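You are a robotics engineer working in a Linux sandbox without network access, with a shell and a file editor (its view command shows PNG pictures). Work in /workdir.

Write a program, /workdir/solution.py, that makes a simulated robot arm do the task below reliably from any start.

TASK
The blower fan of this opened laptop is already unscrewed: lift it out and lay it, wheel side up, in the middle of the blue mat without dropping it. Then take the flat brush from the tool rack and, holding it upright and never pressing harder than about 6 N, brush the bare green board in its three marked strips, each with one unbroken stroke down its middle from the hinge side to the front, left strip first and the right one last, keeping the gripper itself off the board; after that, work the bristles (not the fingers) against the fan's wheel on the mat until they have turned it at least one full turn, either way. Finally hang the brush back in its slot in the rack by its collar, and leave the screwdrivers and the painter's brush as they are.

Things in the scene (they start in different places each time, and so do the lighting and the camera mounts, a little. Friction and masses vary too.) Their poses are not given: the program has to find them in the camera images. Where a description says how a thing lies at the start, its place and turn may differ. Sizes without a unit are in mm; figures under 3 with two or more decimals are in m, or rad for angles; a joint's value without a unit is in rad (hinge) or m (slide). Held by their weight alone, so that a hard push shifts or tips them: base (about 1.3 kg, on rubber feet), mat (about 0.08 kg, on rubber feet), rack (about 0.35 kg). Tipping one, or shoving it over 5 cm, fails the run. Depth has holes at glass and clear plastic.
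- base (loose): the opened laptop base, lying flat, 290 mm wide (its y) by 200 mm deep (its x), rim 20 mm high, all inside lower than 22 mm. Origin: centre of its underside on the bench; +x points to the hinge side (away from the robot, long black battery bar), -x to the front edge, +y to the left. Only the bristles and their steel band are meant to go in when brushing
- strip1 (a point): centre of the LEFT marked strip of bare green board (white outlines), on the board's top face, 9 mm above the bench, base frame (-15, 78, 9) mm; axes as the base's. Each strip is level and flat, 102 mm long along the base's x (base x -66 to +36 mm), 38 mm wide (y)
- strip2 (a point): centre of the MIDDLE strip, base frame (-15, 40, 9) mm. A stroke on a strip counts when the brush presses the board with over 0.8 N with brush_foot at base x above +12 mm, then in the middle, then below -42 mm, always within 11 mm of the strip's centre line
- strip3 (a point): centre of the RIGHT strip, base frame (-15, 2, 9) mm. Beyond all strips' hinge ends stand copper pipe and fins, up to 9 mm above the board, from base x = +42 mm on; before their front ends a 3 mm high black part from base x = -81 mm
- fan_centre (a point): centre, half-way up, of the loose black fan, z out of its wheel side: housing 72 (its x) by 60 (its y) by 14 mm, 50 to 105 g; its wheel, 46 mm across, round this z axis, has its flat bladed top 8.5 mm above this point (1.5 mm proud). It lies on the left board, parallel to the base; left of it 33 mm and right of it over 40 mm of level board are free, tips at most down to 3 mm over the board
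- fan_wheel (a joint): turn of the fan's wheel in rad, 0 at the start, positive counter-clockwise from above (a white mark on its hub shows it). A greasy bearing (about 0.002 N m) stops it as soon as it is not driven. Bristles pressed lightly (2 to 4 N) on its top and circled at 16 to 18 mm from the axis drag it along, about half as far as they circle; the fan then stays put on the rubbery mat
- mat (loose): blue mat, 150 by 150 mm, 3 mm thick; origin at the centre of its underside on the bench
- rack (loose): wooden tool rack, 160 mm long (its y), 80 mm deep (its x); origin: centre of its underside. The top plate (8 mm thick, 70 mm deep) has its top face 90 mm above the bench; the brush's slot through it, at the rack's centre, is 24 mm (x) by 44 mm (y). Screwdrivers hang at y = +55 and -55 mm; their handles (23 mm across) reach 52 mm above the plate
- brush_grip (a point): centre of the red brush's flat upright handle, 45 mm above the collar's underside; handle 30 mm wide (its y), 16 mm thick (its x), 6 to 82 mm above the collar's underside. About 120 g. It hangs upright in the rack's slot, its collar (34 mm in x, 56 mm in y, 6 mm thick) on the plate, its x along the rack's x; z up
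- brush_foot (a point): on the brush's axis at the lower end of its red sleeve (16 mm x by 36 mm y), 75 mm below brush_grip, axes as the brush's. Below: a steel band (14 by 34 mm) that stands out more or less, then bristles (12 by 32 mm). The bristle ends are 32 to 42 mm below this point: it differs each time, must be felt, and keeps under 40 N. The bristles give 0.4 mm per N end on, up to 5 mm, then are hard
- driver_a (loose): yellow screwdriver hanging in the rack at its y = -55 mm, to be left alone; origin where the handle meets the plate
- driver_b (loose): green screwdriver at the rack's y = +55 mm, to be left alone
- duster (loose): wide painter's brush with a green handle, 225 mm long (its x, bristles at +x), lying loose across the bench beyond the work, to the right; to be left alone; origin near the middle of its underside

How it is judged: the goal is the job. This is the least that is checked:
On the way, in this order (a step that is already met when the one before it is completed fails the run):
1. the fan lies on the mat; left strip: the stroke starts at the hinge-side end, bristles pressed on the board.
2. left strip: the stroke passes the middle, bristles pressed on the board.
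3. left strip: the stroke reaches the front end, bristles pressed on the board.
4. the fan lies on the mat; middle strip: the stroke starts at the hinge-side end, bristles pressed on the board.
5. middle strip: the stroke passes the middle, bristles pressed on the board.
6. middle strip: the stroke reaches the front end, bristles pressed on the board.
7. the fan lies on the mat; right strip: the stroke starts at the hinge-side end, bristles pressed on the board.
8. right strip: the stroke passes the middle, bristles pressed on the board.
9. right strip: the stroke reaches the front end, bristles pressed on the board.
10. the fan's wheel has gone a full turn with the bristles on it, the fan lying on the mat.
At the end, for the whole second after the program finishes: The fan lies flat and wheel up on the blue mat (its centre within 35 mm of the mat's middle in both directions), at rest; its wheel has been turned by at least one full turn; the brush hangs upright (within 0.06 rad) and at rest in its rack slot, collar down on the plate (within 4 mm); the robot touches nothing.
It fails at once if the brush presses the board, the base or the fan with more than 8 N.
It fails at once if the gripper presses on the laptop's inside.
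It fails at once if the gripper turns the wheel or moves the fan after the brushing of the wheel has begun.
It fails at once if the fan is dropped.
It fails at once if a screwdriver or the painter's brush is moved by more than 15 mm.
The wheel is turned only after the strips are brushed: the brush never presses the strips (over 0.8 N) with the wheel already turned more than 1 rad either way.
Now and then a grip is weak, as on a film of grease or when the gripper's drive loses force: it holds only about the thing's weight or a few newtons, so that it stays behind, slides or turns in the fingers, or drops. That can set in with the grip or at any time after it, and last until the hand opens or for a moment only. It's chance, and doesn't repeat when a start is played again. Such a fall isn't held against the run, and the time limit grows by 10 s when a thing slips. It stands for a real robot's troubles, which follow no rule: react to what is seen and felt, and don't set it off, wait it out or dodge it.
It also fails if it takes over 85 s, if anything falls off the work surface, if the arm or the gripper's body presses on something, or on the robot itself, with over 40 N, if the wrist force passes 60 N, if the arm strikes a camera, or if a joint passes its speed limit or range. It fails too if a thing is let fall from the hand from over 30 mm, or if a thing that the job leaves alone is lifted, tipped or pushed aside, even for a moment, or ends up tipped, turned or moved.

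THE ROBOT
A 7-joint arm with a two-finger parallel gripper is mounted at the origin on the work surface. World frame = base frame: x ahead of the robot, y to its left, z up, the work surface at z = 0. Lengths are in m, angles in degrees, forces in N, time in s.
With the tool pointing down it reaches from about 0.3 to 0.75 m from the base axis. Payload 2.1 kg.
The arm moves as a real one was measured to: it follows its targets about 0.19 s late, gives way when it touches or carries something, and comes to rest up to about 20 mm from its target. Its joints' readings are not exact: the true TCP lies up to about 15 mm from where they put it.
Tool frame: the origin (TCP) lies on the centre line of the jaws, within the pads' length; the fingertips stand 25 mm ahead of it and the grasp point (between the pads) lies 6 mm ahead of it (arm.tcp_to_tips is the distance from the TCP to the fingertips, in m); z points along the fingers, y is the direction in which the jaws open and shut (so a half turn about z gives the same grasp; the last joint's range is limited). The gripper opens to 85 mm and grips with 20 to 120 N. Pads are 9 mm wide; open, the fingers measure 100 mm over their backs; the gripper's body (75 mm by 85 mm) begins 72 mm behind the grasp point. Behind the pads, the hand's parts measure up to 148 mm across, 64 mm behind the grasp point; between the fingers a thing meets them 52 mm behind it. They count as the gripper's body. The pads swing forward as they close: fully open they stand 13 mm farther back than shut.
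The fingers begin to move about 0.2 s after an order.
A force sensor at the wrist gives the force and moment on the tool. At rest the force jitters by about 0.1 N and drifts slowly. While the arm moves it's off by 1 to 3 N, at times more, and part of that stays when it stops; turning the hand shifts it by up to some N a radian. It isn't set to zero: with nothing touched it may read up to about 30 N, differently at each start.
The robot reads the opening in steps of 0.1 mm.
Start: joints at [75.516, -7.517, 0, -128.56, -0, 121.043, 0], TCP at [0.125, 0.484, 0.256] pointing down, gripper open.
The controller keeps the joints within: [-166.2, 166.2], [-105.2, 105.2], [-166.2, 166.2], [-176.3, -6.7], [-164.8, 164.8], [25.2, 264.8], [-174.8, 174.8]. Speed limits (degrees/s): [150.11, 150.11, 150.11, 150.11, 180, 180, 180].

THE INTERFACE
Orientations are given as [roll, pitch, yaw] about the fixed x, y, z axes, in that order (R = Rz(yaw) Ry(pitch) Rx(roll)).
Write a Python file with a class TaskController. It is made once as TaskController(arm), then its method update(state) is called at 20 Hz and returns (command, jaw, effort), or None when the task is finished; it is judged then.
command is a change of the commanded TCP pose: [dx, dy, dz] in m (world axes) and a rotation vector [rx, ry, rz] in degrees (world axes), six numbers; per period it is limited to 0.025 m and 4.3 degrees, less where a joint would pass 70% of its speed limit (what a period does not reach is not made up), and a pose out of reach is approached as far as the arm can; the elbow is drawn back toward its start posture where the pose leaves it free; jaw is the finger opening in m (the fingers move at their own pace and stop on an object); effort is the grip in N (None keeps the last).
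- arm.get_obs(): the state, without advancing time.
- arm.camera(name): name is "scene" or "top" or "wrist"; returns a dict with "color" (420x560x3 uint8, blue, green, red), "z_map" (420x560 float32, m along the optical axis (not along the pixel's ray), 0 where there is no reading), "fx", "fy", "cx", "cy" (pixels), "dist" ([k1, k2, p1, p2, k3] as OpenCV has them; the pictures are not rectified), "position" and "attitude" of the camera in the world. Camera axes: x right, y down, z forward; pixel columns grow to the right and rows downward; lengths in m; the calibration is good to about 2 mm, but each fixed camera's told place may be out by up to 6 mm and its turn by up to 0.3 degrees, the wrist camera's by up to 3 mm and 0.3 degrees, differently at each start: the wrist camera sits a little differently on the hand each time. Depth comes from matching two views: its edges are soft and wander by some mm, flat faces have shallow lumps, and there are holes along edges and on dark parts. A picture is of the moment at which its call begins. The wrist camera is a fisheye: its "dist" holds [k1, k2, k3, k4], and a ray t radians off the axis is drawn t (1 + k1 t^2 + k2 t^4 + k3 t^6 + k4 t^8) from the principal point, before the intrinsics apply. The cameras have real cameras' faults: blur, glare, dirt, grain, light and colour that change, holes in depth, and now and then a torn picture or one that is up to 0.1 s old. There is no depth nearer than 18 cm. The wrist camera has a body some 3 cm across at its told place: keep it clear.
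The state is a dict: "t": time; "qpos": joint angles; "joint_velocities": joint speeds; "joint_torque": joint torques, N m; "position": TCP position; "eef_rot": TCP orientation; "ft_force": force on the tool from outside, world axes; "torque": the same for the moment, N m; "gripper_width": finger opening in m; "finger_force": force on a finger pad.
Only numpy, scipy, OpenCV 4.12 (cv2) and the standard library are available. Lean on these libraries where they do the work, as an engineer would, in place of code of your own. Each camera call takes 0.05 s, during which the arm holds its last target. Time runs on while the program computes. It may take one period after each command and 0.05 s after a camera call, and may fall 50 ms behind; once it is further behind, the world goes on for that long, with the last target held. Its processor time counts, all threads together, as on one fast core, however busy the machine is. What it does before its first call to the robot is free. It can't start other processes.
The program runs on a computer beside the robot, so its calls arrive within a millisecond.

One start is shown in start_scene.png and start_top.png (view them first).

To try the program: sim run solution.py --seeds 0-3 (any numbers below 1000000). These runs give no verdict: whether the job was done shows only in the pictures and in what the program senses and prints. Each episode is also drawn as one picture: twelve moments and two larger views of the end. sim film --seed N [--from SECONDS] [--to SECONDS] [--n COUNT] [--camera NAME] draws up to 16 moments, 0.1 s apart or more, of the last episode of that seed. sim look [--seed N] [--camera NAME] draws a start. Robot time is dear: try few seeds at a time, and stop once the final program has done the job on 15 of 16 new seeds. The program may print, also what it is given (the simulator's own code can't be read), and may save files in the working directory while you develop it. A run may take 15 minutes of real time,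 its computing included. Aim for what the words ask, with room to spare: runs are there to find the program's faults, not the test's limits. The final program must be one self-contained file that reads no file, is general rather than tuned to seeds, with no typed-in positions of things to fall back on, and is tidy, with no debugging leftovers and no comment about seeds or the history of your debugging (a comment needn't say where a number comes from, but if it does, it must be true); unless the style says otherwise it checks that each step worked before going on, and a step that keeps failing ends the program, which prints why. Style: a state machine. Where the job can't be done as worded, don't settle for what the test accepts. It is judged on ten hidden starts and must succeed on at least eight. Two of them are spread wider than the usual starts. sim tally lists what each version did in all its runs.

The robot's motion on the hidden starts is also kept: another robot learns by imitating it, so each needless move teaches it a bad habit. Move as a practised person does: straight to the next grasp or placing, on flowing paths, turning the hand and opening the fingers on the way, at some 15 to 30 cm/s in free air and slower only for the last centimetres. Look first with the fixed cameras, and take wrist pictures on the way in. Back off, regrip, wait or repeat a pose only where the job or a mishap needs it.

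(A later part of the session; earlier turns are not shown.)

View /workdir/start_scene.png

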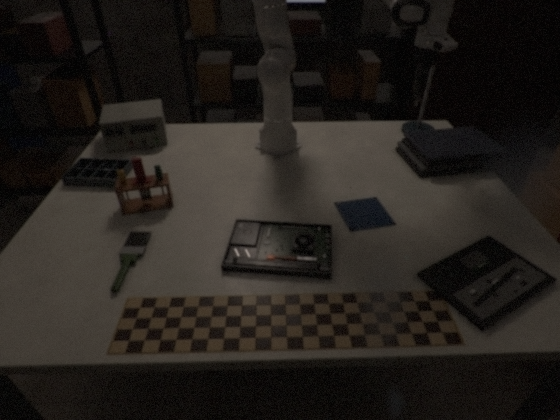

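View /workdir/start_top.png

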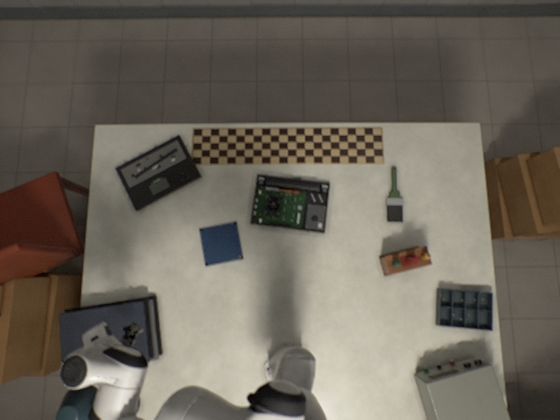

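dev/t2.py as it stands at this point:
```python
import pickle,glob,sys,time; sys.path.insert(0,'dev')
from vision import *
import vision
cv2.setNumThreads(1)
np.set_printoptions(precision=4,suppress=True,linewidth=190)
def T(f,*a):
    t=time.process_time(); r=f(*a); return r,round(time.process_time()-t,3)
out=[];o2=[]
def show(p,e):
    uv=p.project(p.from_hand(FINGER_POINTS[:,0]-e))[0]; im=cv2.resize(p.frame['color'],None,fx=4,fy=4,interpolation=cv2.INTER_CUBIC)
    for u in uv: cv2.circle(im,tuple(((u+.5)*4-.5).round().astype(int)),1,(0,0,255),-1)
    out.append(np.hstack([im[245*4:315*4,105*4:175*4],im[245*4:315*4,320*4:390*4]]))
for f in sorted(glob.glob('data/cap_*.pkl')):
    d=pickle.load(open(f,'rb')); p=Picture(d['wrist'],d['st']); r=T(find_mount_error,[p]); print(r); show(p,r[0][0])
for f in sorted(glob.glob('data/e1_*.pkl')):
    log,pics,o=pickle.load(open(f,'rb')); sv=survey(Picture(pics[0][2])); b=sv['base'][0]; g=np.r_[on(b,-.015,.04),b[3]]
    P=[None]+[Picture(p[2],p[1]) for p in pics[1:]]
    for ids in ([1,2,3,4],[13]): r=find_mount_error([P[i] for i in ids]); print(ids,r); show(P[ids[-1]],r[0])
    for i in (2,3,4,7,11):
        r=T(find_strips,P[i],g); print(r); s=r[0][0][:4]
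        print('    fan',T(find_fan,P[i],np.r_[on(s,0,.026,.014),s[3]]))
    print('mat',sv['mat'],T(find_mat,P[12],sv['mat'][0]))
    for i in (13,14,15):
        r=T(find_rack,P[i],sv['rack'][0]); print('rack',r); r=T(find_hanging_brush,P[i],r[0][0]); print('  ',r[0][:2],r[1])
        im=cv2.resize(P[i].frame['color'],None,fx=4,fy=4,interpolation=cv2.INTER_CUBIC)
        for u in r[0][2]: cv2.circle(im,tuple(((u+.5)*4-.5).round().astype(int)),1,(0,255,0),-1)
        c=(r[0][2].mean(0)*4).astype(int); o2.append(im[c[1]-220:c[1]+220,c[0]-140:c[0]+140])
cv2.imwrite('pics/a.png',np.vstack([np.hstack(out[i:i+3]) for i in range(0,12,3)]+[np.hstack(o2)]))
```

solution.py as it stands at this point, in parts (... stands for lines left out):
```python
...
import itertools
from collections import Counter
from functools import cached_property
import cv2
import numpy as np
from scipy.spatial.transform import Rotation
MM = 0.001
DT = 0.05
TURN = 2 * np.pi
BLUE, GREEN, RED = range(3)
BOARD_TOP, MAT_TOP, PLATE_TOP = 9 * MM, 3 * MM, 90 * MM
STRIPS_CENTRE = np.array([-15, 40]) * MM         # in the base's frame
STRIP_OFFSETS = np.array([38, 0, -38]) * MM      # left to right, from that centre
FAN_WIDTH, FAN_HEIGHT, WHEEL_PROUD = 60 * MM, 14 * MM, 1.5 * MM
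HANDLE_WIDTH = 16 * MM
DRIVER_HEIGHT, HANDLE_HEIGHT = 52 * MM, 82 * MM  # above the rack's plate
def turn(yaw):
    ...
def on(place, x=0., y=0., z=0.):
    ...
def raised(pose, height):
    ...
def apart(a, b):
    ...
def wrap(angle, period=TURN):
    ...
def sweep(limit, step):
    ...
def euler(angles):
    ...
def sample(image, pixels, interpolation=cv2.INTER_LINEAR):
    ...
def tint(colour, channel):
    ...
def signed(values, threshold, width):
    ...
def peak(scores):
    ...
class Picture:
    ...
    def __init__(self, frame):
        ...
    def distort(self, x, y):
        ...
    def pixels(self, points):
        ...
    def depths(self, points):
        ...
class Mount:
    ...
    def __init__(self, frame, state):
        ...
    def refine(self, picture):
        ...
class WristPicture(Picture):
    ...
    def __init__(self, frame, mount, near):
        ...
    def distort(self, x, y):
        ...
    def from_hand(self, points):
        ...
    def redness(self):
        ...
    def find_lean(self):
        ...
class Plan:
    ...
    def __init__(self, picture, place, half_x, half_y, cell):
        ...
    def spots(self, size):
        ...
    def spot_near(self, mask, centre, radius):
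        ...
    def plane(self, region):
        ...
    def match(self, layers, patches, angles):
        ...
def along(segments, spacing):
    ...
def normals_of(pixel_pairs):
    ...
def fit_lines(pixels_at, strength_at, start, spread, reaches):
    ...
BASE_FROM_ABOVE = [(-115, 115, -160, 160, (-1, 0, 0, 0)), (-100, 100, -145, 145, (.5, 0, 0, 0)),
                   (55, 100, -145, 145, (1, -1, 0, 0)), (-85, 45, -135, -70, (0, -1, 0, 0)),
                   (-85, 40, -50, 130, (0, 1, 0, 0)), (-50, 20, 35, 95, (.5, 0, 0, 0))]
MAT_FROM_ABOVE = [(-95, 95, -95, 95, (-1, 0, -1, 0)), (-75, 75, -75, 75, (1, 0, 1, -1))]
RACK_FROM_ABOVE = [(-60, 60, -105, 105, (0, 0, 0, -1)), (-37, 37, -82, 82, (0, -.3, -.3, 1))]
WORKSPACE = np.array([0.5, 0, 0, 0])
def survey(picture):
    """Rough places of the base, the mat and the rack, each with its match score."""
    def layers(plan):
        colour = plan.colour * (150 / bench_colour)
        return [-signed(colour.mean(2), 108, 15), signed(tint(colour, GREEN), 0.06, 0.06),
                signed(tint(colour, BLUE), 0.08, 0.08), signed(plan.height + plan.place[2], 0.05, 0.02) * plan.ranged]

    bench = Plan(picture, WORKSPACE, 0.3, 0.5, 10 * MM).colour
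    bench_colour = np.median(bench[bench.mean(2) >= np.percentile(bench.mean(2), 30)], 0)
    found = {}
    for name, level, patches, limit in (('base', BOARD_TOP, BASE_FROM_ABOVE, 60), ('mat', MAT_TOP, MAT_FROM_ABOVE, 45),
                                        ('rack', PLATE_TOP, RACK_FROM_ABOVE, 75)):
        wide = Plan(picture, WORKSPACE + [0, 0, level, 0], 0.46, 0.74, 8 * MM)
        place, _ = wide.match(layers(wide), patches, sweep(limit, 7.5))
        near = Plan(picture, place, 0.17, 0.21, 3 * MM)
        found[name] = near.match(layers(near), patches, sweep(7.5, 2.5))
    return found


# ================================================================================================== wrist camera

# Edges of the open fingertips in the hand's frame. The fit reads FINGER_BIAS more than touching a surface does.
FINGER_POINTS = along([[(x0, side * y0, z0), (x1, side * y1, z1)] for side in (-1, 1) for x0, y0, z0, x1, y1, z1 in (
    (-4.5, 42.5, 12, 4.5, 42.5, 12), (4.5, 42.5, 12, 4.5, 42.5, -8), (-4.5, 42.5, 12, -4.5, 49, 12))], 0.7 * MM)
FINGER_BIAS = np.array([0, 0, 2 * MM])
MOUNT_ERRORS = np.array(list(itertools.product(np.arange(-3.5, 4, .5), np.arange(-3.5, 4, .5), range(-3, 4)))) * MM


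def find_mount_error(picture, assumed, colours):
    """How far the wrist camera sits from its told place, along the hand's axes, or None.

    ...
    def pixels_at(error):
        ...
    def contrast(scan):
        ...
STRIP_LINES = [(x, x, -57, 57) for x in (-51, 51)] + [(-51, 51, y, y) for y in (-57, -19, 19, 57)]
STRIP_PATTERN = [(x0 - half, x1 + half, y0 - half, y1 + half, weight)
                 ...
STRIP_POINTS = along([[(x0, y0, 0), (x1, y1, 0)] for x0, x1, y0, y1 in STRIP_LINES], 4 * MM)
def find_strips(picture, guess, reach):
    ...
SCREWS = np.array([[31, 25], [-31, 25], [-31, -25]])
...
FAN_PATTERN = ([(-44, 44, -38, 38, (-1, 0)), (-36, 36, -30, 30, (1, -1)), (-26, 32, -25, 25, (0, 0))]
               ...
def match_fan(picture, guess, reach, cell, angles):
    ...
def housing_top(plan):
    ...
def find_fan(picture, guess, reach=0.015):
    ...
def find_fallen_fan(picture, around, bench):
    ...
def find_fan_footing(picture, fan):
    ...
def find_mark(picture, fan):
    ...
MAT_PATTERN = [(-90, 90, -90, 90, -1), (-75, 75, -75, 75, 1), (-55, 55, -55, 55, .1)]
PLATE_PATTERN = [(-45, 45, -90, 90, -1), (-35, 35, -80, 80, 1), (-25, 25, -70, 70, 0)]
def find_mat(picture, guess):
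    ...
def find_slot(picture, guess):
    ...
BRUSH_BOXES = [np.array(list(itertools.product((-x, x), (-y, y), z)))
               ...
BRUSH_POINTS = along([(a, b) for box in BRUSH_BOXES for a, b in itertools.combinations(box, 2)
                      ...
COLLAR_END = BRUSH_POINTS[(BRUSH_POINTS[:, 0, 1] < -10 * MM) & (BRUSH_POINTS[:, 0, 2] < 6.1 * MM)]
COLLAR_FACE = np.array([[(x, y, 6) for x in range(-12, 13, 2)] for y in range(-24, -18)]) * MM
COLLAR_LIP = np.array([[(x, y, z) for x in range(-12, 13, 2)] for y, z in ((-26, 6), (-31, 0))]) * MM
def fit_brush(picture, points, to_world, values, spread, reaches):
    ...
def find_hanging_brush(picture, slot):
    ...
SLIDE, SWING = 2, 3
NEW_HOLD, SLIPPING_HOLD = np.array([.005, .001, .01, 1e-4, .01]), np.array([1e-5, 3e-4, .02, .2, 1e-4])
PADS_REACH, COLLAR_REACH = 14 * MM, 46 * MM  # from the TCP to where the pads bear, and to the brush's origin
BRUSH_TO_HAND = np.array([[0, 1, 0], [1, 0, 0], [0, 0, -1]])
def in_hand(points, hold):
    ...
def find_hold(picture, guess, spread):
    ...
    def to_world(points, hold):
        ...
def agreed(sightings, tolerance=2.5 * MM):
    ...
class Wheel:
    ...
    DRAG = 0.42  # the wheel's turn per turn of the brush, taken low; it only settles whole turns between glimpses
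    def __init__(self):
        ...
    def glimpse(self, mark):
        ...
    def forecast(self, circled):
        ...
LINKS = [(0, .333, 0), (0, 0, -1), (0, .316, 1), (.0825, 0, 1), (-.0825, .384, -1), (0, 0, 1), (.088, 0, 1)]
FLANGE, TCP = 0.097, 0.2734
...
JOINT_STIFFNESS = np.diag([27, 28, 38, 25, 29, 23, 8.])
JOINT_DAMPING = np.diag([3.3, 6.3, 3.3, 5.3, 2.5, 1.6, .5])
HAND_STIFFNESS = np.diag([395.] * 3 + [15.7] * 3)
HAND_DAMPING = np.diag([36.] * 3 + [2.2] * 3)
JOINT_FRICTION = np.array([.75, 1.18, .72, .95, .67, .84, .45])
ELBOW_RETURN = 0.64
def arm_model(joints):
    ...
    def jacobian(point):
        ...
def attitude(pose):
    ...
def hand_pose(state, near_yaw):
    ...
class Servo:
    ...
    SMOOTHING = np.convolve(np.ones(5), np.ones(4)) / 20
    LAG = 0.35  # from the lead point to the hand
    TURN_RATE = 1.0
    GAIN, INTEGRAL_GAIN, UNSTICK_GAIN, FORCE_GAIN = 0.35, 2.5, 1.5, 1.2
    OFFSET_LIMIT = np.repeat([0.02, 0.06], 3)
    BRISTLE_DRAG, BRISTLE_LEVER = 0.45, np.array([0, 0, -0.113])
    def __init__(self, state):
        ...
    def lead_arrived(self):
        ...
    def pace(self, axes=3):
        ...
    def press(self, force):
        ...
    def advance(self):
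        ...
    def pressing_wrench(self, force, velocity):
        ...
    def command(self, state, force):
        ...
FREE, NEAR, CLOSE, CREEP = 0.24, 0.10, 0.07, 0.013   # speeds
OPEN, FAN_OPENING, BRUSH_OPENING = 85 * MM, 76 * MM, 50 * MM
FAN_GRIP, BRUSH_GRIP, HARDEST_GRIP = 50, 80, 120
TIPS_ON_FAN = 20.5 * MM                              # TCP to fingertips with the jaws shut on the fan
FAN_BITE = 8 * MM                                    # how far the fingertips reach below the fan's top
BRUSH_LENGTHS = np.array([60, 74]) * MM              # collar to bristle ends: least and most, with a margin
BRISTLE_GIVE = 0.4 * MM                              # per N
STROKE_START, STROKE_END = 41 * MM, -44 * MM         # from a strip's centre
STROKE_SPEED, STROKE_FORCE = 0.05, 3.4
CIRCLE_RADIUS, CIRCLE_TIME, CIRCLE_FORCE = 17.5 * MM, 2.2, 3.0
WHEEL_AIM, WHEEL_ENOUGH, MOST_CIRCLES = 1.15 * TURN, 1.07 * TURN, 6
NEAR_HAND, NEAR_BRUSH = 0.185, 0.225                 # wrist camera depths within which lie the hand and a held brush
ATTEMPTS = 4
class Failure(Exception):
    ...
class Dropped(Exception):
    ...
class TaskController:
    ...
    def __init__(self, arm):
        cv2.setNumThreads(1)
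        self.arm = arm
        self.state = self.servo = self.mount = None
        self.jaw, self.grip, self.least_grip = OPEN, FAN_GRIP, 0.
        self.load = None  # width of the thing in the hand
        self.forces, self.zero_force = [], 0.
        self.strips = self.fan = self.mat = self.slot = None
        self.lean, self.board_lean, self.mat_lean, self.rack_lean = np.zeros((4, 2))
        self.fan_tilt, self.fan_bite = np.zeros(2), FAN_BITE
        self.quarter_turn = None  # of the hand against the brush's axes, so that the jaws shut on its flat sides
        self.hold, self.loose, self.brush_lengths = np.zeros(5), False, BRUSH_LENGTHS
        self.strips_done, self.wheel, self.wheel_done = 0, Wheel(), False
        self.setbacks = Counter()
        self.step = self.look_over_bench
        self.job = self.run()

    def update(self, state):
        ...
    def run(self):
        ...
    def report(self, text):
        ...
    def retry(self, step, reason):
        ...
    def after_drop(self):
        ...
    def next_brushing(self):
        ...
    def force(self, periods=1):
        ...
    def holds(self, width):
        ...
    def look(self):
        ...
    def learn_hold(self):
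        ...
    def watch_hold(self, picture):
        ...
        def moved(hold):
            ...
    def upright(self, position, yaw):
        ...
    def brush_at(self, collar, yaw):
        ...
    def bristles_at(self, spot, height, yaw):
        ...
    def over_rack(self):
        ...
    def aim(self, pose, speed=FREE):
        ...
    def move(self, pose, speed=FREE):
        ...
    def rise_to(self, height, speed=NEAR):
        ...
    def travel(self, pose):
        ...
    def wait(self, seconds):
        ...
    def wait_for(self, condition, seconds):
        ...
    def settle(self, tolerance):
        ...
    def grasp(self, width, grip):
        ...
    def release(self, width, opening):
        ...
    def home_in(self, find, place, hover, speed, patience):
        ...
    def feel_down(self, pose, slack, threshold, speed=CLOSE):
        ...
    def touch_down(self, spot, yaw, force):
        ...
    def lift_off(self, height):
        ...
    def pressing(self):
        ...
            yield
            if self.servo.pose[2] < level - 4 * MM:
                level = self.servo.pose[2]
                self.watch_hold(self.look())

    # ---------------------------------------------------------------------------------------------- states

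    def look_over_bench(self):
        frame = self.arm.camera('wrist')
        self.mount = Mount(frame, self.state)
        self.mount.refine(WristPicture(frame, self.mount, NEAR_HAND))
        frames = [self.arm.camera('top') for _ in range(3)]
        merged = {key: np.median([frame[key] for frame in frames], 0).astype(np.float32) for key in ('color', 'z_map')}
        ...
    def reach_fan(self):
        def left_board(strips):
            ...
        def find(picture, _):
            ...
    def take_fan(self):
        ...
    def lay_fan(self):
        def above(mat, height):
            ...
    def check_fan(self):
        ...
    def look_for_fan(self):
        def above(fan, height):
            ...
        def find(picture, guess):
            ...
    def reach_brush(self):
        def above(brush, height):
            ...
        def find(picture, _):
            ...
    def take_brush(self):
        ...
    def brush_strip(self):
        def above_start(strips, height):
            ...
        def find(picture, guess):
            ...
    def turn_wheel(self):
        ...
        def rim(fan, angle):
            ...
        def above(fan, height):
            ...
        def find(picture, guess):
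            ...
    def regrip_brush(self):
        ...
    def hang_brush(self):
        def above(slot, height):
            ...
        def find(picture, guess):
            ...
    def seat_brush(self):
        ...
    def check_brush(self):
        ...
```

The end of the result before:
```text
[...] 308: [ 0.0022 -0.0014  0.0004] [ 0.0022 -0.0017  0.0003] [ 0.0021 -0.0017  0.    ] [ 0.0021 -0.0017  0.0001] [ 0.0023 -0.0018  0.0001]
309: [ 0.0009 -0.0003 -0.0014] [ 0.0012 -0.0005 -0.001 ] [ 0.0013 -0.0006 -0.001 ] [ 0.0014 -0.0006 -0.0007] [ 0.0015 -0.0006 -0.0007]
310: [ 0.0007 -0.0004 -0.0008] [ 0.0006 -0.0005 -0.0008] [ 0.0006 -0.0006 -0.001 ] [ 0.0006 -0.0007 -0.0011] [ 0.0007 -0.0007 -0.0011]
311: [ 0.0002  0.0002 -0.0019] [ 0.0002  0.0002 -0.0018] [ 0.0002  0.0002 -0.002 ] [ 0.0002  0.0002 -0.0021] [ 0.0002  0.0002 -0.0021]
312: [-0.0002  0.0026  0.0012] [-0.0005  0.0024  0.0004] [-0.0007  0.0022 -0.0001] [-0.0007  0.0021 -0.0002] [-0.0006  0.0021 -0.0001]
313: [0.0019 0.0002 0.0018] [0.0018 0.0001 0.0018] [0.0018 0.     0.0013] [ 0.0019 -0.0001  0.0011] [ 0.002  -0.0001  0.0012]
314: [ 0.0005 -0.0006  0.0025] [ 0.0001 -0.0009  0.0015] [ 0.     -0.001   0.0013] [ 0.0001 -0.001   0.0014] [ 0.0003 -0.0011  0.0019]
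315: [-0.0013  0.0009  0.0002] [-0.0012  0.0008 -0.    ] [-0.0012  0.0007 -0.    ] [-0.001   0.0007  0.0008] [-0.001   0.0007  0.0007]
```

```bash
cd /workdir && cat > dev/mnt2.py <<'E'
__name__='x'
exec(open('/workdir/dev/mnt.py').read())
old=[(-4.5, 42.5, 12, 4.5, 42.5, 12), (4.5, 42.5, 12, 4.5, 42.5, -8), (-4.5, 42.5, 12, -4.5, 49, 12)]
def pts(L): return along([[(x0, side * y0, z0), (x1, side * y1, z1)] for side in (-1, 1) for x0, y0, z0, x1, y1, z1 in L], 0.7 * MM)
models={'old':pts(old),'crease':pts(old+[(-4.5,42.5,12,-4.5,42.5,-8)]),'both':pts(old+[(-4.5,42.5,12,-4.5,42.5,-8),(-4.5,49,12,-4.5,49,2)])}
res={k:[] for k in models}; tiles=[]
for fn in sorted(glob.glob('data/appr/*.pkl')+glob.glob('data/full/*.pkl')):
  P=pics(fn); m=Mount(P[0][1],P[0][0]); P=[p for p in P[:6] if p[2] in('look_over_bench','reach_fan')]
  picture=WristPicture(P[-1][1],m,NEAR_HAND); cols=[p[1]['color'].astype(np.float32) for p in P]
  out=fn[-13:-4]
  for k,FP in models.items():
    def pixels_at(error): return picture.pixels(picture.from_hand(FP - FINGER_BIAS - error))
    def contrast(scan,colours):
        gradients = np.gradient(np.log([sample(colour, scan) + 12 for colour in colours]), axis=2)
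        return np.minimum(np.linalg.norm(gradients, axis=3) / 0.015, 6).mean(0)
    pixels = pixels_at(np.zeros(3))
    normals, steps = normals_of(pixels), np.arange(-14, 14.25, 0.5)
    slopes = np.array([((pixels_at(nudge) - pixels)[:, 0] * normals).sum(1) / MM for nudge in np.eye(3) * MM])
    columns = np.clip(np.round(2 * (MOUNT_ERRORS @ slopes - steps[0])), 0, len(steps) - 1).astype(int)
    for c in (cols[:1],cols):
        S=contrast(pixels[:, :1] + steps[:, None] * normals[:, None],c)[np.arange(len(pixels)), columns].mean(1)
        b=MOUNT_ERRORS[S.argmax()]; far=np.linalg.norm(MOUNT_ERRORS-b,axis=1)>3.5*MM
        res[k].append(S.max()-S[far].max())
    e,share=fit_lines(pixels_at,lambda s:contrast(s,cols),b,np.full(3,3*MM),(2,2))
    out+='  %s %s %.2f m %.2f %.2f'%(k,np.round(e*1e3,1),share,*res[k][-2:])
  print(out)
  row=[]
  for x0 in (int(pixels[:,0,0].min())-5,int(pixels[:,0,0].max())-45):
        y0=int(pixels[:,0,1].min())-8
        im=cv2.resize(P[-1][1]['color'][y0:y0+64,x0:x0+50],None,fx=4,fy=4,interpolation=cv2.INTER_CUBIC)
        for p in pixels_at(e)[::2,0]: cv2.circle(im,tuple(np.int32((p-[x0,y0]+.5)*4)),1,(0,0,255),-1)
        row.append(im)
  tiles.append(np.hstack(row))
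cv2.imwrite('pics/a.png',np.vstack([np.hstack(tiles[i:i+4]) for i in range(5,21,4)]))
for k in res: print(k,np.min(res[k]),np.mean(res[k]))
E
python3 dev/mnt2.py
```

View /workdir/pics/a.png

```text
224253947  old [-3.2  0.1 -0.6] 0.92 m 0.67 0.35  crease [-2.3  0.8  1.6] 0.65 m 0.35 0.20  both [-3.1  0.4 -0.4] 0.74 m 1.11 0.72
224254105  old [-1.4  1.6 -0.3] 0.92 m 1.08 0.34  crease [-1.1  1.6  0.5] 0.84 m 0.51 0.86  both [-1.2  1.7  0.1] 0.90 m 1.26 0.37
224254121  old [ 0.7  1.7 -0.3] 0.94 m 1.05 1.25  crease [ 0.8  1.8 -0.2] 0.71 m 0.67 1.22  both [ 0.9  1.8 -0. ] 0.73 m 0.57 1.06
224254369  old [-1.4 -0.3 -0.7] 0.90 m 0.48 0.19  crease [-1.1 -0.1  0.3] 0.82 m 0.62 0.32  both [-1.2 -0.1  0. ] 0.85 m 0.59 0.52
224273716  old [ 1.5 -1.4 -1.6] 0.94 m 1.03 0.23  crease [ 1.5 -1.3 -1.4] 0.86 m 1.33 0.81  both [ 1.5 -1.3 -1.5] 0.85 m 1.24 0.17
224274074  old [ 0.   1.  -1.7] 0.90 m 0.63 0.05  crease [ 0.4  1.  -0.5] 0.78 m 0.41 0.40  both [ 0.6  1.3 -0.1] 0.79 m 0.38 0.62
224274382  old [-1.4  1.  -0.8] 0.84 m 0.83 0.67  crease [-1.2  1.  -0. ] 0.88 m 0.41 0.68  both [-1.2  1.1 -0.1] 0.86 m 1.09 0.78
224274531  old [ 1.1  3.3 -1.2] 0.93 m 0.37 0.93  crease [ 1.2  3.3 -0.9] 0.86 m 0.99 0.51  both [ 1.1  3.3 -1.1] 0.79 m 0.08 0.45
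224293176  old [ 2.3 -1.8  0.1] 0.89 m 0.41 0.87  crease [ 2.8 -1.3  1.4] 0.72 m 1.10 0.34  both [ 2.3 -1.7  0.2] 0.77 m 0.56 0.42
224295684  old [ 1.5 -0.6 -0.7] 0.91 m 1.27 0.73  crease [ 1.9 -0.7  0.4] 0.74 m 1.43 1.17  both [ 1.8 -0.6  0.2] 0.79 m 1.22 0.97
224296156  old [ 0.7 -0.7 -1.1] 0.90 m 0.99 0.21  crease [ 0.9 -0.5 -0.5] 0.69 m 1.22 0.53  both [ 0.9 -0.4 -0.4] 0.74 m 1.23 0.71
224296669  old [ 0.2  0.2 -2.1] 0.87 m 0.23 0.03  crease [ 0.5  0.3 -1.4] 0.89 m 0.52 0.87  both [ 0.5  0.3 -1.5] 0.90 m 0.54 0.48
224313035  old [-0.6  2.1 -0.1] 0.90 m 0.84 0.41  crease [-0.1  2.2  1.1] 0.88 m 0.21 0.44  both [-0.4  2.4  0.4] 0.86 m 0.46 0.29
224315288  old [ 2.  -0.1  1.2] 0.87 m 0.96 0.60  crease [ 2.1 -0.   1.4] 0.71 m 0.61 0.47  both [ 2.  -0.   1.2] 0.75 m 0.41 0.51
224316324  old [ 0.3 -1.1  1.9] 0.87 m 0.63 0.68  crease [ 0.5 -1.   1.5] 0.79 m 0.36 0.50  both [ 0.4 -1.   2.3] 0.76 m 0.42 0.62
224318629  old [-1.   0.7  0.7] 0.79 m 0.58 0.42  crease [-1.5  1.  -0.5] 0.57 m 1.10 1.08  both [-1.4  1.  -0.4] 0.66 m 1.14 1.25
223517099  old [ 1.5 -0.  -2.2] 0.87 m 0.47 0.37  crease [ 1.2  0.2 -2.9] 0.81 m 0.60 0.48  both [ 1.2  0.2 -2.8] 0.81 m 0.56 0.44
223517105  old [-1.1 -0.   0.8] 0.92 m 0.72 0.91  crease [-1.  0.  1.] 0.80 m 0.54 0.41  both [-1.  0.  1.] 0.81 m 0.55 0.50
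223517197  old [-1.8  0.3  1.5] 0.90 m 0.62 0.71  crease [-1.6  0.4  2.1] 0.93 m 0.70 0.40  both [-1.7  0.4  1.8] 0.93 m 0.63 0.52
223517359  old [ 0.2 -1.5 -1.1] 0.89 m 0.42 0.19  crease [ 0.2 -1.5 -1. ] 0.71 m 1.02 0.39  both [ 0.3 -1.3 -0.9] 0.73 m 0.99 0.29
224069147  old [1.5 2.6 3.3] 0.71 m 0.43 0.12  crease [-0.9  0.5 -3. ] 0.74 m 0.79 0.53  both [-1.   0.5 -3. ] 0.79 m 0.67 0.56
old 0.031334877 0.5953187
crease 0.19831753 0.6689358
both 0.075302124 0.6657565
```

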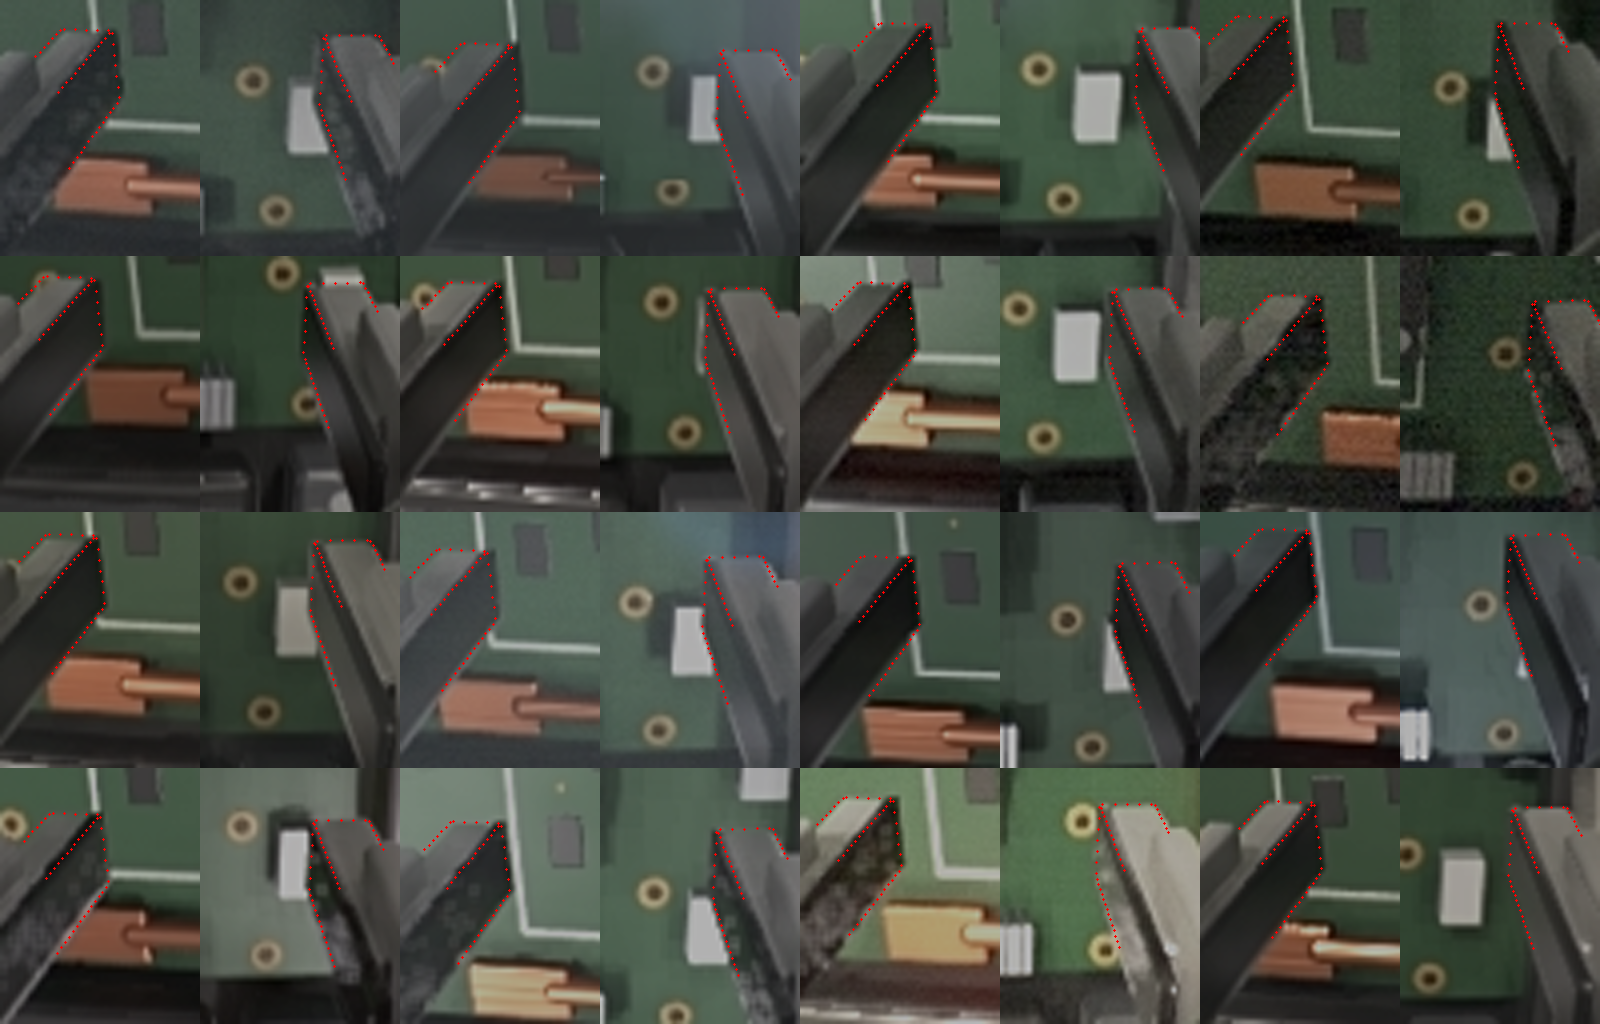

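```bash
cd /workdir && cat > dev/mnt3.py <<'E'
__name__='x'
exec(open('/workdir/dev/mnt.py').read())
FP=FINGER_POINTS
def mk(wl,wc,sc):
    def contrast(scan,colours):
        g = np.gradient(np.log([sample(colour, scan) + 12 for colour in colours]), axis=2)
        hue=g-g.mean(3,keepdims=True)
        return (wl*np.minimum(np.linalg.norm(g, axis=3) / 0.015, 6)+wc*np.minimum(np.linalg.norm(hue, axis=3) / sc, 6)).mean(0)
    return contrast
def slow(sc):
  def contrast(scan,colours):
        g = np.gradient(np.log([sample(colour, scan) + 12 for colour in colours]), axis=2)
        return np.minimum(np.linalg.norm(g-g.mean(0), axis=3) / sc, 6).mean(0)
  return contrast
models={'old':mk(1,0,1),'h4':mk(.5,.5,.004),'h8':mk(.5,.5,.008),'H4':mk(0,1,.004),'H8':mk(0,1,.008)}
res={k:[] for k in models}
for fn in sorted(glob.glob('data/appr/*.pkl')+glob.glob('data/full/*.pkl')):
  P=pics(fn); m=Mount(P[0][1],P[0][0]); P=[p for p in P[:6] if p[2] in('look_over_bench','reach_fan')]
  picture=WristPicture(P[-1][1],m,NEAR_HAND); cols=[p[1]['color'].astype(np.float32) for p in P]
  out=fn[-13:-4]
  for k,contrast in models.items():
    def pixels_at(error): return picture.pixels(picture.from_hand(FP - FINGER_BIAS - error))
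    pixels = pixels_at(np.zeros(3))
    normals, steps = normals_of(pixels), np.arange(-14, 14.25, 0.5)
    slopes = np.array([((pixels_at(nudge) - pixels)[:, 0] * normals).sum(1) / MM for nudge in np.eye(3) * MM])
    columns = np.clip(np.round(2 * (MOUNT_ERRORS @ slopes - steps[0])), 0, len(steps) - 1).astype(int)
    S=contrast(pixels[:, :1] + steps[:, None] * normals[:, None],cols)[np.arange(len(pixels)), columns].mean(1)
    b=MOUNT_ERRORS[S.argmax()]; far=np.linalg.norm(MOUNT_ERRORS-b,axis=1)>4.1*MM
    res[k].append(S.max()-S[far].max())
    e,share=fit_lines(pixels_at,lambda s:models['old'](s,cols),b,np.full(3,3*MM),(2,2))
    out+='  %s b %2d e %4.1f m %.2f'%(k,b[2]*1e3,e[2]*1e3,res[k][-1])
  print(out)
for k in res: print(k,np.min(res[k]),np.mean(res[k]))
E
python3 dev/mnt3.py
```

```text
224253947  old b  0 e -0.6 m 0.50  h4 b -1 e -0.6 m 0.39  h8 b  1 e -0.5 m 0.48  H4 b -1 e -0.6 m 0.40  H8 b -1 e -0.5 m 0.26
224254105  old b -1 e -0.3 m 0.34  h4 b -1 e -0.3 m 0.36  h8 b -1 e -0.3 m 0.28  H4 b  0 e -0.3 m 0.83  H8 b  0 e -0.3 m 0.46
224254121  old b  0 e -0.3 m 1.25  h4 b -1 e -0.3 m 0.66  h8 b  0 e -0.3 m 0.89  H4 b -2 e -0.3 m 0.56  H8 b -2 e -0.3 m 0.32
224254369  old b  0 e -0.7 m 0.55  h4 b  0 e -0.8 m 0.76  h8 b  0 e -0.8 m 0.43  H4 b  0 e -0.8 m 1.16  H8 b  0 e -0.8 m 0.61
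224273716  old b -2 e -1.6 m 0.23  h4 b -1 e -1.5 m 0.19  h8 b -1 e -1.5 m 0.16  H4 b  3 e  6.8 m 0.05  H8 b  3 e  6.8 m 0.10
224274074  old b -2 e -1.7 m 0.05  h4 b -2 e -1.7 m 0.32  h8 b -2 e -1.7 m 0.20  H4 b -2 e -1.7 m 0.61  H8 b -2 e -1.7 m 0.34
224274382  old b -2 e -0.8 m 0.67  h4 b -2 e -0.8 m 0.68  h8 b -2 e -0.8 m 0.56  H4 b -2 e -0.8 m 0.52  H8 b -2 e -0.8 m 0.26
224274531  old b -1 e -1.2 m 1.04  h4 b -1 e -1.2 m 0.69  h8 b -1 e -1.2 m 0.60  H4 b  0 e -1.2 m 0.29  H8 b  0 e -1.2 m 0.16
224293176  old b  0 e  0.1 m 0.90  h4 b -1 e -0.0 m 0.61  h8 b -1 e -0.0 m 0.45  H4 b -1 e -0.0 m 0.55  H8 b -1 e -0.0 m 0.28
224295684  old b  0 e -0.7 m 0.73  h4 b -2 e -0.8 m 0.46  h8 b -2 e -0.8 m 0.36  H4 b -3 e -0.8 m 0.47  H8 b -2 e -0.8 m 0.38
224296156  old b -1 e -1.1 m 0.21  h4 b -1 e -1.1 m 0.46  h8 b -1 e -1.1 m 0.29  H4 b -3 e -1.2 m 0.28  H8 b -3 e -1.2 m 0.19
224296669  old b  0 e -2.1 m 0.31  h4 b -1 e -2.1 m 0.41  h8 b -3 e -2.0 m 0.23  H4 b -2 e -2.1 m 0.74  H8 b -2 e -2.1 m 0.39
224313035  old b -1 e -0.1 m 0.41  h4 b -1 e -0.1 m 0.38  h8 b -1 e -0.1 m 0.32  H4 b -2 e -0.1 m 0.15  H8 b  0 e  0.2 m 0.30
224315288  old b  2 e  1.2 m 0.75  h4 b  1 e  1.1 m 0.78  h8 b  1 e  1.1 m 0.75  H4 b  1 e  1.1 m 0.30  H8 b  2 e  1.1 m 0.25
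224316324  old b  1 e  1.9 m 0.68  h4 b  0 e  1.7 m 0.74  h8 b  0 e  1.7 m 0.56  H4 b  0 e  1.7 m 0.65  H8 b  0 e  1.7 m 0.34
224318629  old b  0 e  0.7 m 0.43  h4 b -1 e  0.6 m 0.41  h8 b -1 e  0.6 m 0.32  H4 b  1 e  0.6 m 0.45  H8 b  1 e  0.6 m 0.26
223517099  old b -2 e -2.2 m 0.37  h4 b -2 e -2.2 m 0.44  h8 b -2 e -2.2 m 0.34  H4 b -3 e -2.2 m 0.41  H8 b -3 e -2.2 m 0.23
223517105  old b  0 e  0.8 m 1.07  h4 b  2 e  0.8 m 0.31  h8 b  0 e  0.8 m 0.67  H4 b -1 e  0.9 m 0.28  H8 b  0 e  0.8 m 0.25
223517197  old b  2 e  1.5 m 0.71  h4 b  2 e  1.5 m 0.65  h8 b  2 e  1.5 m 0.60  H4 b  2 e  1.4 m 0.19  H8 b  2 e  1.4 m 0.07
223517359  old b -1 e -1.1 m 0.19  h4 b -1 e -1.1 m 0.42  h8 b -2 e -1.2 m 0.31  H4 b -1 e -1.1 m 0.46  H8 b -2 e -1.2 m 0.40
224069147  old b  2 e  3.3 m 0.12  h4 b -3 e -3.4 m 0.12  h8 b -3 e -3.4 m 0.03  H4 b -3 e -3.4 m 0.61  H8 b -3 e -3.4 m 0.34
old 0.052687168 0.5484016
h4 0.11855149 0.48758635
h8 0.032749653 0.4207434
H4 0.048550606 0.47507018
H8 0.067806244 0.29475266
```

```bash
cd /workdir && cat > dev/mnt4.py <<'E'
__name__='x'
exec(open('/workdir/dev/mnt.py').read())
old=[(-4.5, 42.5, 12, 4.5, 42.5, 12), (4.5, 42.5, 12, 4.5, 42.5, -8), (-4.5, 42.5, 12, -4.5, 49, 12)]
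def pts(L): return along([[(x0, side * y0, z0), (x1, side * y1, z1)] for side in (-1, 1) for x0, y0, z0, x1, y1, z1 in L], 0.7 * MM)
def mk(wl,wc,sc):
    def contrast(scan,colours):
        g = np.gradient(np.log([sample(colour, scan) + 12 for colour in colours]), axis=2)
        hue=g-g.mean(3,keepdims=True)
        return (wl*np.minimum(np.linalg.norm(g, axis=3) / 0.015, 6)+wc*np.minimum(np.linalg.norm(hue, axis=3) / sc, 6)).mean(0)
    return contrast
L=mk(1,0,1);H=mk(.5,.5,.004)
def ext(y,zc,yo,zo): return pts(old+[(-4.5,y,12,-4.5,y,zc),(-4.5,yo,12,-4.5,yo,zo)])
models={'a':(ext(43.3,-8,49,2),L),'aH':(ext(43.3,-8,49,2),H),'b':(ext(43.3,-20,49,2),L),'bH':(ext(43.3,-20,49,2),H),'c':(ext(43,-20,49.5,0),L),'cH':(ext(43,-20,49.5,0),H),'d':(ext(43.5,-20,50,0),L)}
res={k:[] for k in models}
for fn in sorted(glob.glob('data/appr/*.pkl')+glob.glob('data/full/*.pkl')):
  P=pics(fn); m=Mount(P[0][1],P[0][0]); P=[p for p in P[:6] if p[2] in('look_over_bench','reach_fan')]
  picture=WristPicture(P[-1][1],m,NEAR_HAND); cols=[p[1]['color'].astype(np.float32) for p in P]
  out=fn[-13:-4]
  for k,(FP,contrast) in models.items():
    def pixels_at(error,FP=FP): return picture.pixels(picture.from_hand(FP - FINGER_BIAS - error))
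    pixels = pixels_at(np.zeros(3))
    normals, steps = normals_of(pixels), np.arange(-14, 14.25, 0.5)
    slopes = np.array([((pixels_at(nudge) - pixels)[:, 0] * normals).sum(1) / MM for nudge in np.eye(3) * MM])
    columns = np.clip(np.round(2 * (MOUNT_ERRORS @ slopes - steps[0])), 0, len(steps) - 1).astype(int)
    S=contrast(pixels[:, :1] + steps[:, None] * normals[:, None],cols)[np.arange(len(pixels)), columns].mean(1)
    b=MOUNT_ERRORS[S.argmax()]; far=np.linalg.norm(MOUNT_ERRORS-b,axis=1)>4.1*MM
    res[k].append(S.max()-S[far].max())
    e,share=fit_lines(lambda e:pixels_at(e,FINGER_POINTS),lambda s:L(s,cols),b,np.full(3,3*MM),(2,2))
    out+=' |%s %2d %4.1f %.2f'%(k,b[2]*1e3,e[2]*1e3,res[k][-1])
  print(out)
for k in res: print(k,np.min(res[k]),np.mean(res[k]))
E
python3 dev/mnt4.py
```

```text
224253947 |a  0 -0.6 0.78 |aH -2 -0.7 0.24 |b  0 -0.6 1.16 |bH -2 -0.7 0.32 |c  0 -0.6 1.19 |cH -2 -0.7 0.33 |d -1 -0.6 0.83
224254105 |a -1 -0.3 0.86 |aH -1 -0.3 0.56 |b -1 -0.3 0.93 |bH -1 -0.3 0.57 |c -1 -0.3 0.66 |cH -1 -0.3 0.54 |d -1 -0.3 1.04
224254121 |a  0 -0.3 1.31 |aH -1 -0.3 0.63 |b -1 -0.3 0.76 |bH -1 -0.3 0.61 |c  0 -0.3 1.43 |cH  0 -0.3 0.93 |d -1 -0.3 0.92
224254369 |a  0 -0.7 1.36 |aH -1 -0.7 0.70 |b  0 -0.7 1.49 |bH -1 -0.7 0.77 |c  0 -0.7 1.47 |cH -1 -0.7 0.57 |d -2 -0.8 0.50
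224273716 |a -1 -1.5 0.50 |aH -1 -1.5 0.38 |b -1 -1.5 0.68 |bH -1 -1.5 0.61 |c -1 -1.5 0.65 |cH -1 -1.5 0.51 |d -2 -1.6 0.33
224274074 |a -2 -1.7 0.46 |aH -3 -1.7 0.37 |b -2 -1.7 0.39 |bH -3 -1.7 0.31 |c -2 -1.7 0.32 |cH -2 -1.7 0.30 |d -2 -1.7 0.38
224274382 |a -2 -0.8 0.56 |aH -2 -0.8 0.43 |b -2 -0.8 0.47 |bH -2 -0.8 0.36 |c -2 -0.8 0.46 |cH -2 -0.8 0.35 |d -3 -0.9 0.45
224274531 |a -1 -1.2 1.06 |aH -2 -1.3 0.27 |b -1 -1.2 0.94 |bH -2 -1.3 0.24 |c -1 -1.2 1.04 |cH -1 -1.2 0.63 |d -2 -1.3 0.40
224293176 |a -1 -0.0 0.64 |aH -1 -0.0 0.70 |b  0  0.1 1.08 |bH -1 -0.0 0.51 |c  0  0.1 0.99 |cH -1  0.1 0.36 |d  0  0.1 1.11
224295684 |a  0 -0.7 0.95 |aH  0 -0.7 0.53 |b  0 -0.7 1.12 |bH -2 -0.8 0.46 |c  0 -0.7 1.27 |cH  0 -0.7 0.73 |d -1 -0.7 0.81
224296156 |a -1 -1.1 0.66 |aH -1 -1.1 0.49 |b -2 -1.1 0.56 |bH -2 -1.1 0.50 |c -2 -1.1 0.47 |cH -2 -1.1 0.47 |d -2 -1.1 0.55
224296669 |a -3 -2.0 0.52 |aH -3 -2.0 0.42 |b -3 -2.0 0.44 |bH -3 -2.0 0.36 |c -2 -2.0 0.46 |cH -3 -2.0 0.35 |d -3 -2.0 0.43
224313035 |a -1 -0.1 0.84 |aH -1 -0.1 0.61 |b -1 -0.1 0.88 |bH -1 -0.1 0.51 |c -1 -0.1 0.60 |cH -1 -0.1 0.45 |d -1 -0.1 0.72
224315288 |a  1  1.1 1.02 |aH  2  1.1 0.27 |b  1  1.1 0.88 |bH  2  1.1 0.23 |c  1  1.1 0.58 |cH  2  1.1 0.22 |d  0  1.0 1.37
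224316324 |a  1  1.9 1.43 |aH  0  1.7 0.97 |b  1  1.9 1.35 |bH  1  1.9 0.91 |c  2  1.7 0.45 |cH  0  1.7 0.84 |d  0  1.7 1.35
224318629 |a  0  0.7 1.21 |aH  1  0.6 0.35 |b  0  0.7 1.38 |bH  1  0.6 0.35 |c  0  0.7 1.30 |cH -1  0.6 0.45 |d -1  0.6 0.48
223517099 |a -3 -2.2 0.44 |aH -3 -2.2 0.43 |b -3 -2.2 0.37 |bH -3 -2.2 0.37 |c -3 -2.2 0.36 |cH -3 -2.2 0.36 |d -3 -2.2 0.33
223517105 |a  0  0.8 1.42 |aH  1  0.8 0.45 |b  1  0.8 0.75 |bH  1  0.8 0.44 |c  0  0.8 1.37 |cH  0  0.8 1.00 |d  0  0.8 1.26
223517197 |a  2  1.5 0.54 |aH  2  1.5 0.39 |b  2  1.5 0.45 |bH  2  1.5 0.32 |c  2  1.5 0.44 |cH  0  1.3 0.89 |d  0  1.3 1.26
223517359 |a -1 -1.1 0.78 |aH -1 -1.1 0.72 |b -1 -1.1 0.68 |bH -1 -1.1 0.64 |c -1 -1.1 0.78 |cH -1 -1.1 0.65 |d -2 -1.2 0.35
224069147 |a -3 -3.4 0.60 |aH -3 -3.4 0.51 |b -3 -3.4 0.47 |bH -3 -3.4 0.39 |c -3 -3.4 0.52 |cH -3 -3.4 0.38 |d -3 -3.4 0.46
a 0.4416561 0.8539522
aH 0.23991132 0.4954171
b 0.37401533 0.8214986
bH 0.22982454 0.46545243
c 0.31627703 0.7998279
cH 0.2237761 0.53768593
d 0.3288722 0.7296985
```

```bash
cd /workdir && python3 - <<'E'
s=open('solution.py').read()
a=s.index("# Edges of the open fingertips"); b=s.index("FINGER_BIAS = ")
s=s[:a]+'''def on_both_fingers(*edges):
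    return along([np.multiply(edge, [1, side, 1]) for side in (-1, 1) for edge in edges], 0.7 * MM)


# Edges of the open fingertips in the hand's frame: the outline, which is fitted, and two more, which keep the
# search from taking a pad's crease for its outline. The fit reads FINGER_BIAS more than touching a surface does.
FINGER_OUTLINE = on_both_fingers([(-4.5, 42.5, 12), (4.5, 42.5, 12)], [(4.5, 42.5, 12), (4.5, 42.5, -8)],
                                 [(-4.5, 42.5, 12), (-4.5, 49, 12)])
FINGER_EDGES = np.vstack([FINGER_OUTLINE, on_both_fingers([(-4.5, 43.3, 12), (-4.5, 43.3, -8)],
                                                          [(-4.5, 49, 12), (-4.5, 49, 2)])])
'''+s[b:]
s=s.replace('''    def pixels_at(error):
        return picture.pixels(picture.from_hand(FINGER_POINTS - FINGER_BIAS + assumed - error))''','''    def pixels_at(error, points=FINGER_OUTLINE):
        return picture.pixels(picture.from_hand(points - FINGER_BIAS + assumed - error))''')
s=s.replace('''    pixels = pixels_at(np.zeros(3))
    normals, steps = normals_of(pixels), np.arange(-14, 14.25, 0.5)
    slopes = np.array([((pixels_at(nudge) - pixels)[:, 0] * normals).sum(1) / MM for nudge in np.eye(3) * MM])
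''','''    pixels = pixels_at(np.zeros(3), FINGER_EDGES)
    normals, steps = normals_of(pixels), np.arange(-14, 14.25, 0.5)
    slopes = np.array([((pixels_at(nudge, FINGER_EDGES) - pixels)[:, 0] * normals).sum(1) / MM
                       for nudge in np.eye(3) * MM])
''')
open('solution.py','w').write(s)
E
cat > dev/mnt5.py <<'E'
__name__='x'
exec(open('/workdir/dev/mnt.py').read())
import time
for fn in sorted(glob.glob('data/appr/*.pkl')+glob.glob('data/full/*.pkl')):
  P=pics(fn); m=Mount(P[0][1],P[0][0]); P=[p for p in P[:7] if p[2] in('look_over_bench','reach_fan')]
  o=''
  for p in P:
    pic=WristPicture(p[1],m,NEAR_HAND); t=time.process_time(); m.refine(pic); t=time.process_time()-t; o+=' %s'%np.round(m.error*1e3,1)
  print(o,'%.3f'%t)
E
python3 dev/mnt5.py; grep -n FINGER_POINTS solution.py
```

```text
 [-2.9  0.5  0.4] [-3.   0.3 -0.3] [-3.   0.2 -0.5] [-3.   0.2 -0.6] [-3.   0.1 -0.6] 0.011
 [-1.3  1.7  0.3] [-1.5  1.6 -0.4] [-1.5  1.6 -0.4] [-1.5  1.6 -0.4] [-1.4  1.6 -0.3] 0.014
 [0.9 2.1 0. ] [ 0.8  1.8 -0.2] [ 0.7  1.7 -0.3] [ 0.8  1.7 -0.3] [ 0.7  1.7 -0.3] 0.013
 [-1.4 -0.3 -0.2] [-1.5 -0.3 -0.6] [-1.5 -0.3 -0.9] [-1.5 -0.4 -0.9] [-1.4 -0.3 -0.7] 0.012
 [ 1.6 -1.  -1. ] [ 1.7 -1.1 -0.8] [ 1.6 -1.3 -1.1] [ 1.5 -1.4 -1.6] [ 1.5 -1.4 -1.5] 0.010
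 [ 0.   1.  -1.3] [-0.   1.  -1.7] [ 0.   1.  -1.7] [ 0.   1.  -1.8] [ 0.   1.  -1.7] 0.011
 [-1.6  1.5 -0.7] [-1.6  1.3 -1.1] [-1.7  1.2 -1.4] [-1.5  1.  -0.9] [-1.4  1.  -0.8] 0.012
 [ 1.2  3.  -0.5] [ 1.   3.  -0.7] [ 1.   3.  -1.1] [ 1.1  3.  -1.2] [ 1.1  3.  -1.2] 0.013
 [ 2.2 -1.4  0.3] [ 2.2 -1.7  0.3] [ 2.1 -1.7  0. ] [ 2.1 -1.7  0.1] [ 2.2 -1.7 -0. ] 0.012
 [ 0.9 -0.3 -1.4] [ 1.2 -0.5 -1. ] [ 1.3 -0.6 -1. ] [ 1.4 -0.6 -0.7] [ 1.5 -0.6 -0.7] 0.012
 [ 0.7 -0.4 -0.8] [ 0.7 -0.5 -0.8] [ 0.6 -0.6 -1. ] [ 0.6 -0.7 -1.1] [ 0.7 -0.7 -1.1] 0.014
 [ 0.3  0.2 -1.9] [ 0.2  0.2 -1.8] [ 0.2  0.2 -2. ] [ 0.2  0.2 -2.1] [ 0.3  0.2 -2. ] 0.013
 [-0.2  2.6  1.2] [-0.5  2.4  0.4] [-0.7  2.2 -0.1] [-0.7  2.1 -0.2] [-0.6  2.1 -0.1] 0.012
 [1.9 0.2 1.9] [1.8 0.2 1.8] [1.9 0.  1.3] [ 1.9 -0.1  1.1] [ 1.9 -0.1  1.1] 0.011
 [ 0.5 -0.6  2.5] [ 0.1 -0.9  1.5] [ 0.  -1.   1.3] [ 0.1 -1.   1.4] [ 0.3 -1.1  1.9] 0.011
 [-1.3  0.9  0.2] [-1.2  0.8 -0. ] [-1.2  0.7 -0. ] [-1.   0.7  0.8] [-1.   0.7  0.7] 0.012
 [ 1.1  0.1 -2.7] [ 1.   0.1 -3. ] [ 1.2  0.1 -2.9] [ 1.5 -0.  -2.4] [ 1.5 -0.  -2.2] 0.012
 [-0.6  0.2  1.6] [-0.7  0.2  1.7] [-0.8  0.1  1.4] [-1. -0.  1.] [-1.1 -0.   0.8] 0.011
 [-1.8  0.5  2.1] [-1.8  0.5  2.1] [-1.8  0.4  1.9] [-1.8  0.4  1.7] [-1.8  0.3  1.5] 0.011
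 [ 0.4 -1.1 -0.4] [ 0.2 -1.4 -1. ] [ 0.1 -1.5 -1.2] [ 0.1 -1.5 -1.3] [ 0.2 -1.5 -1.1] 0.010
 [-1.   0.8 -3. ] [-1.1  0.7 -3. ] [-1.2  0.6 -3. ] [-1.2  0.5 -3. ] [-1.1  0.5 -3. ] 0.010
```

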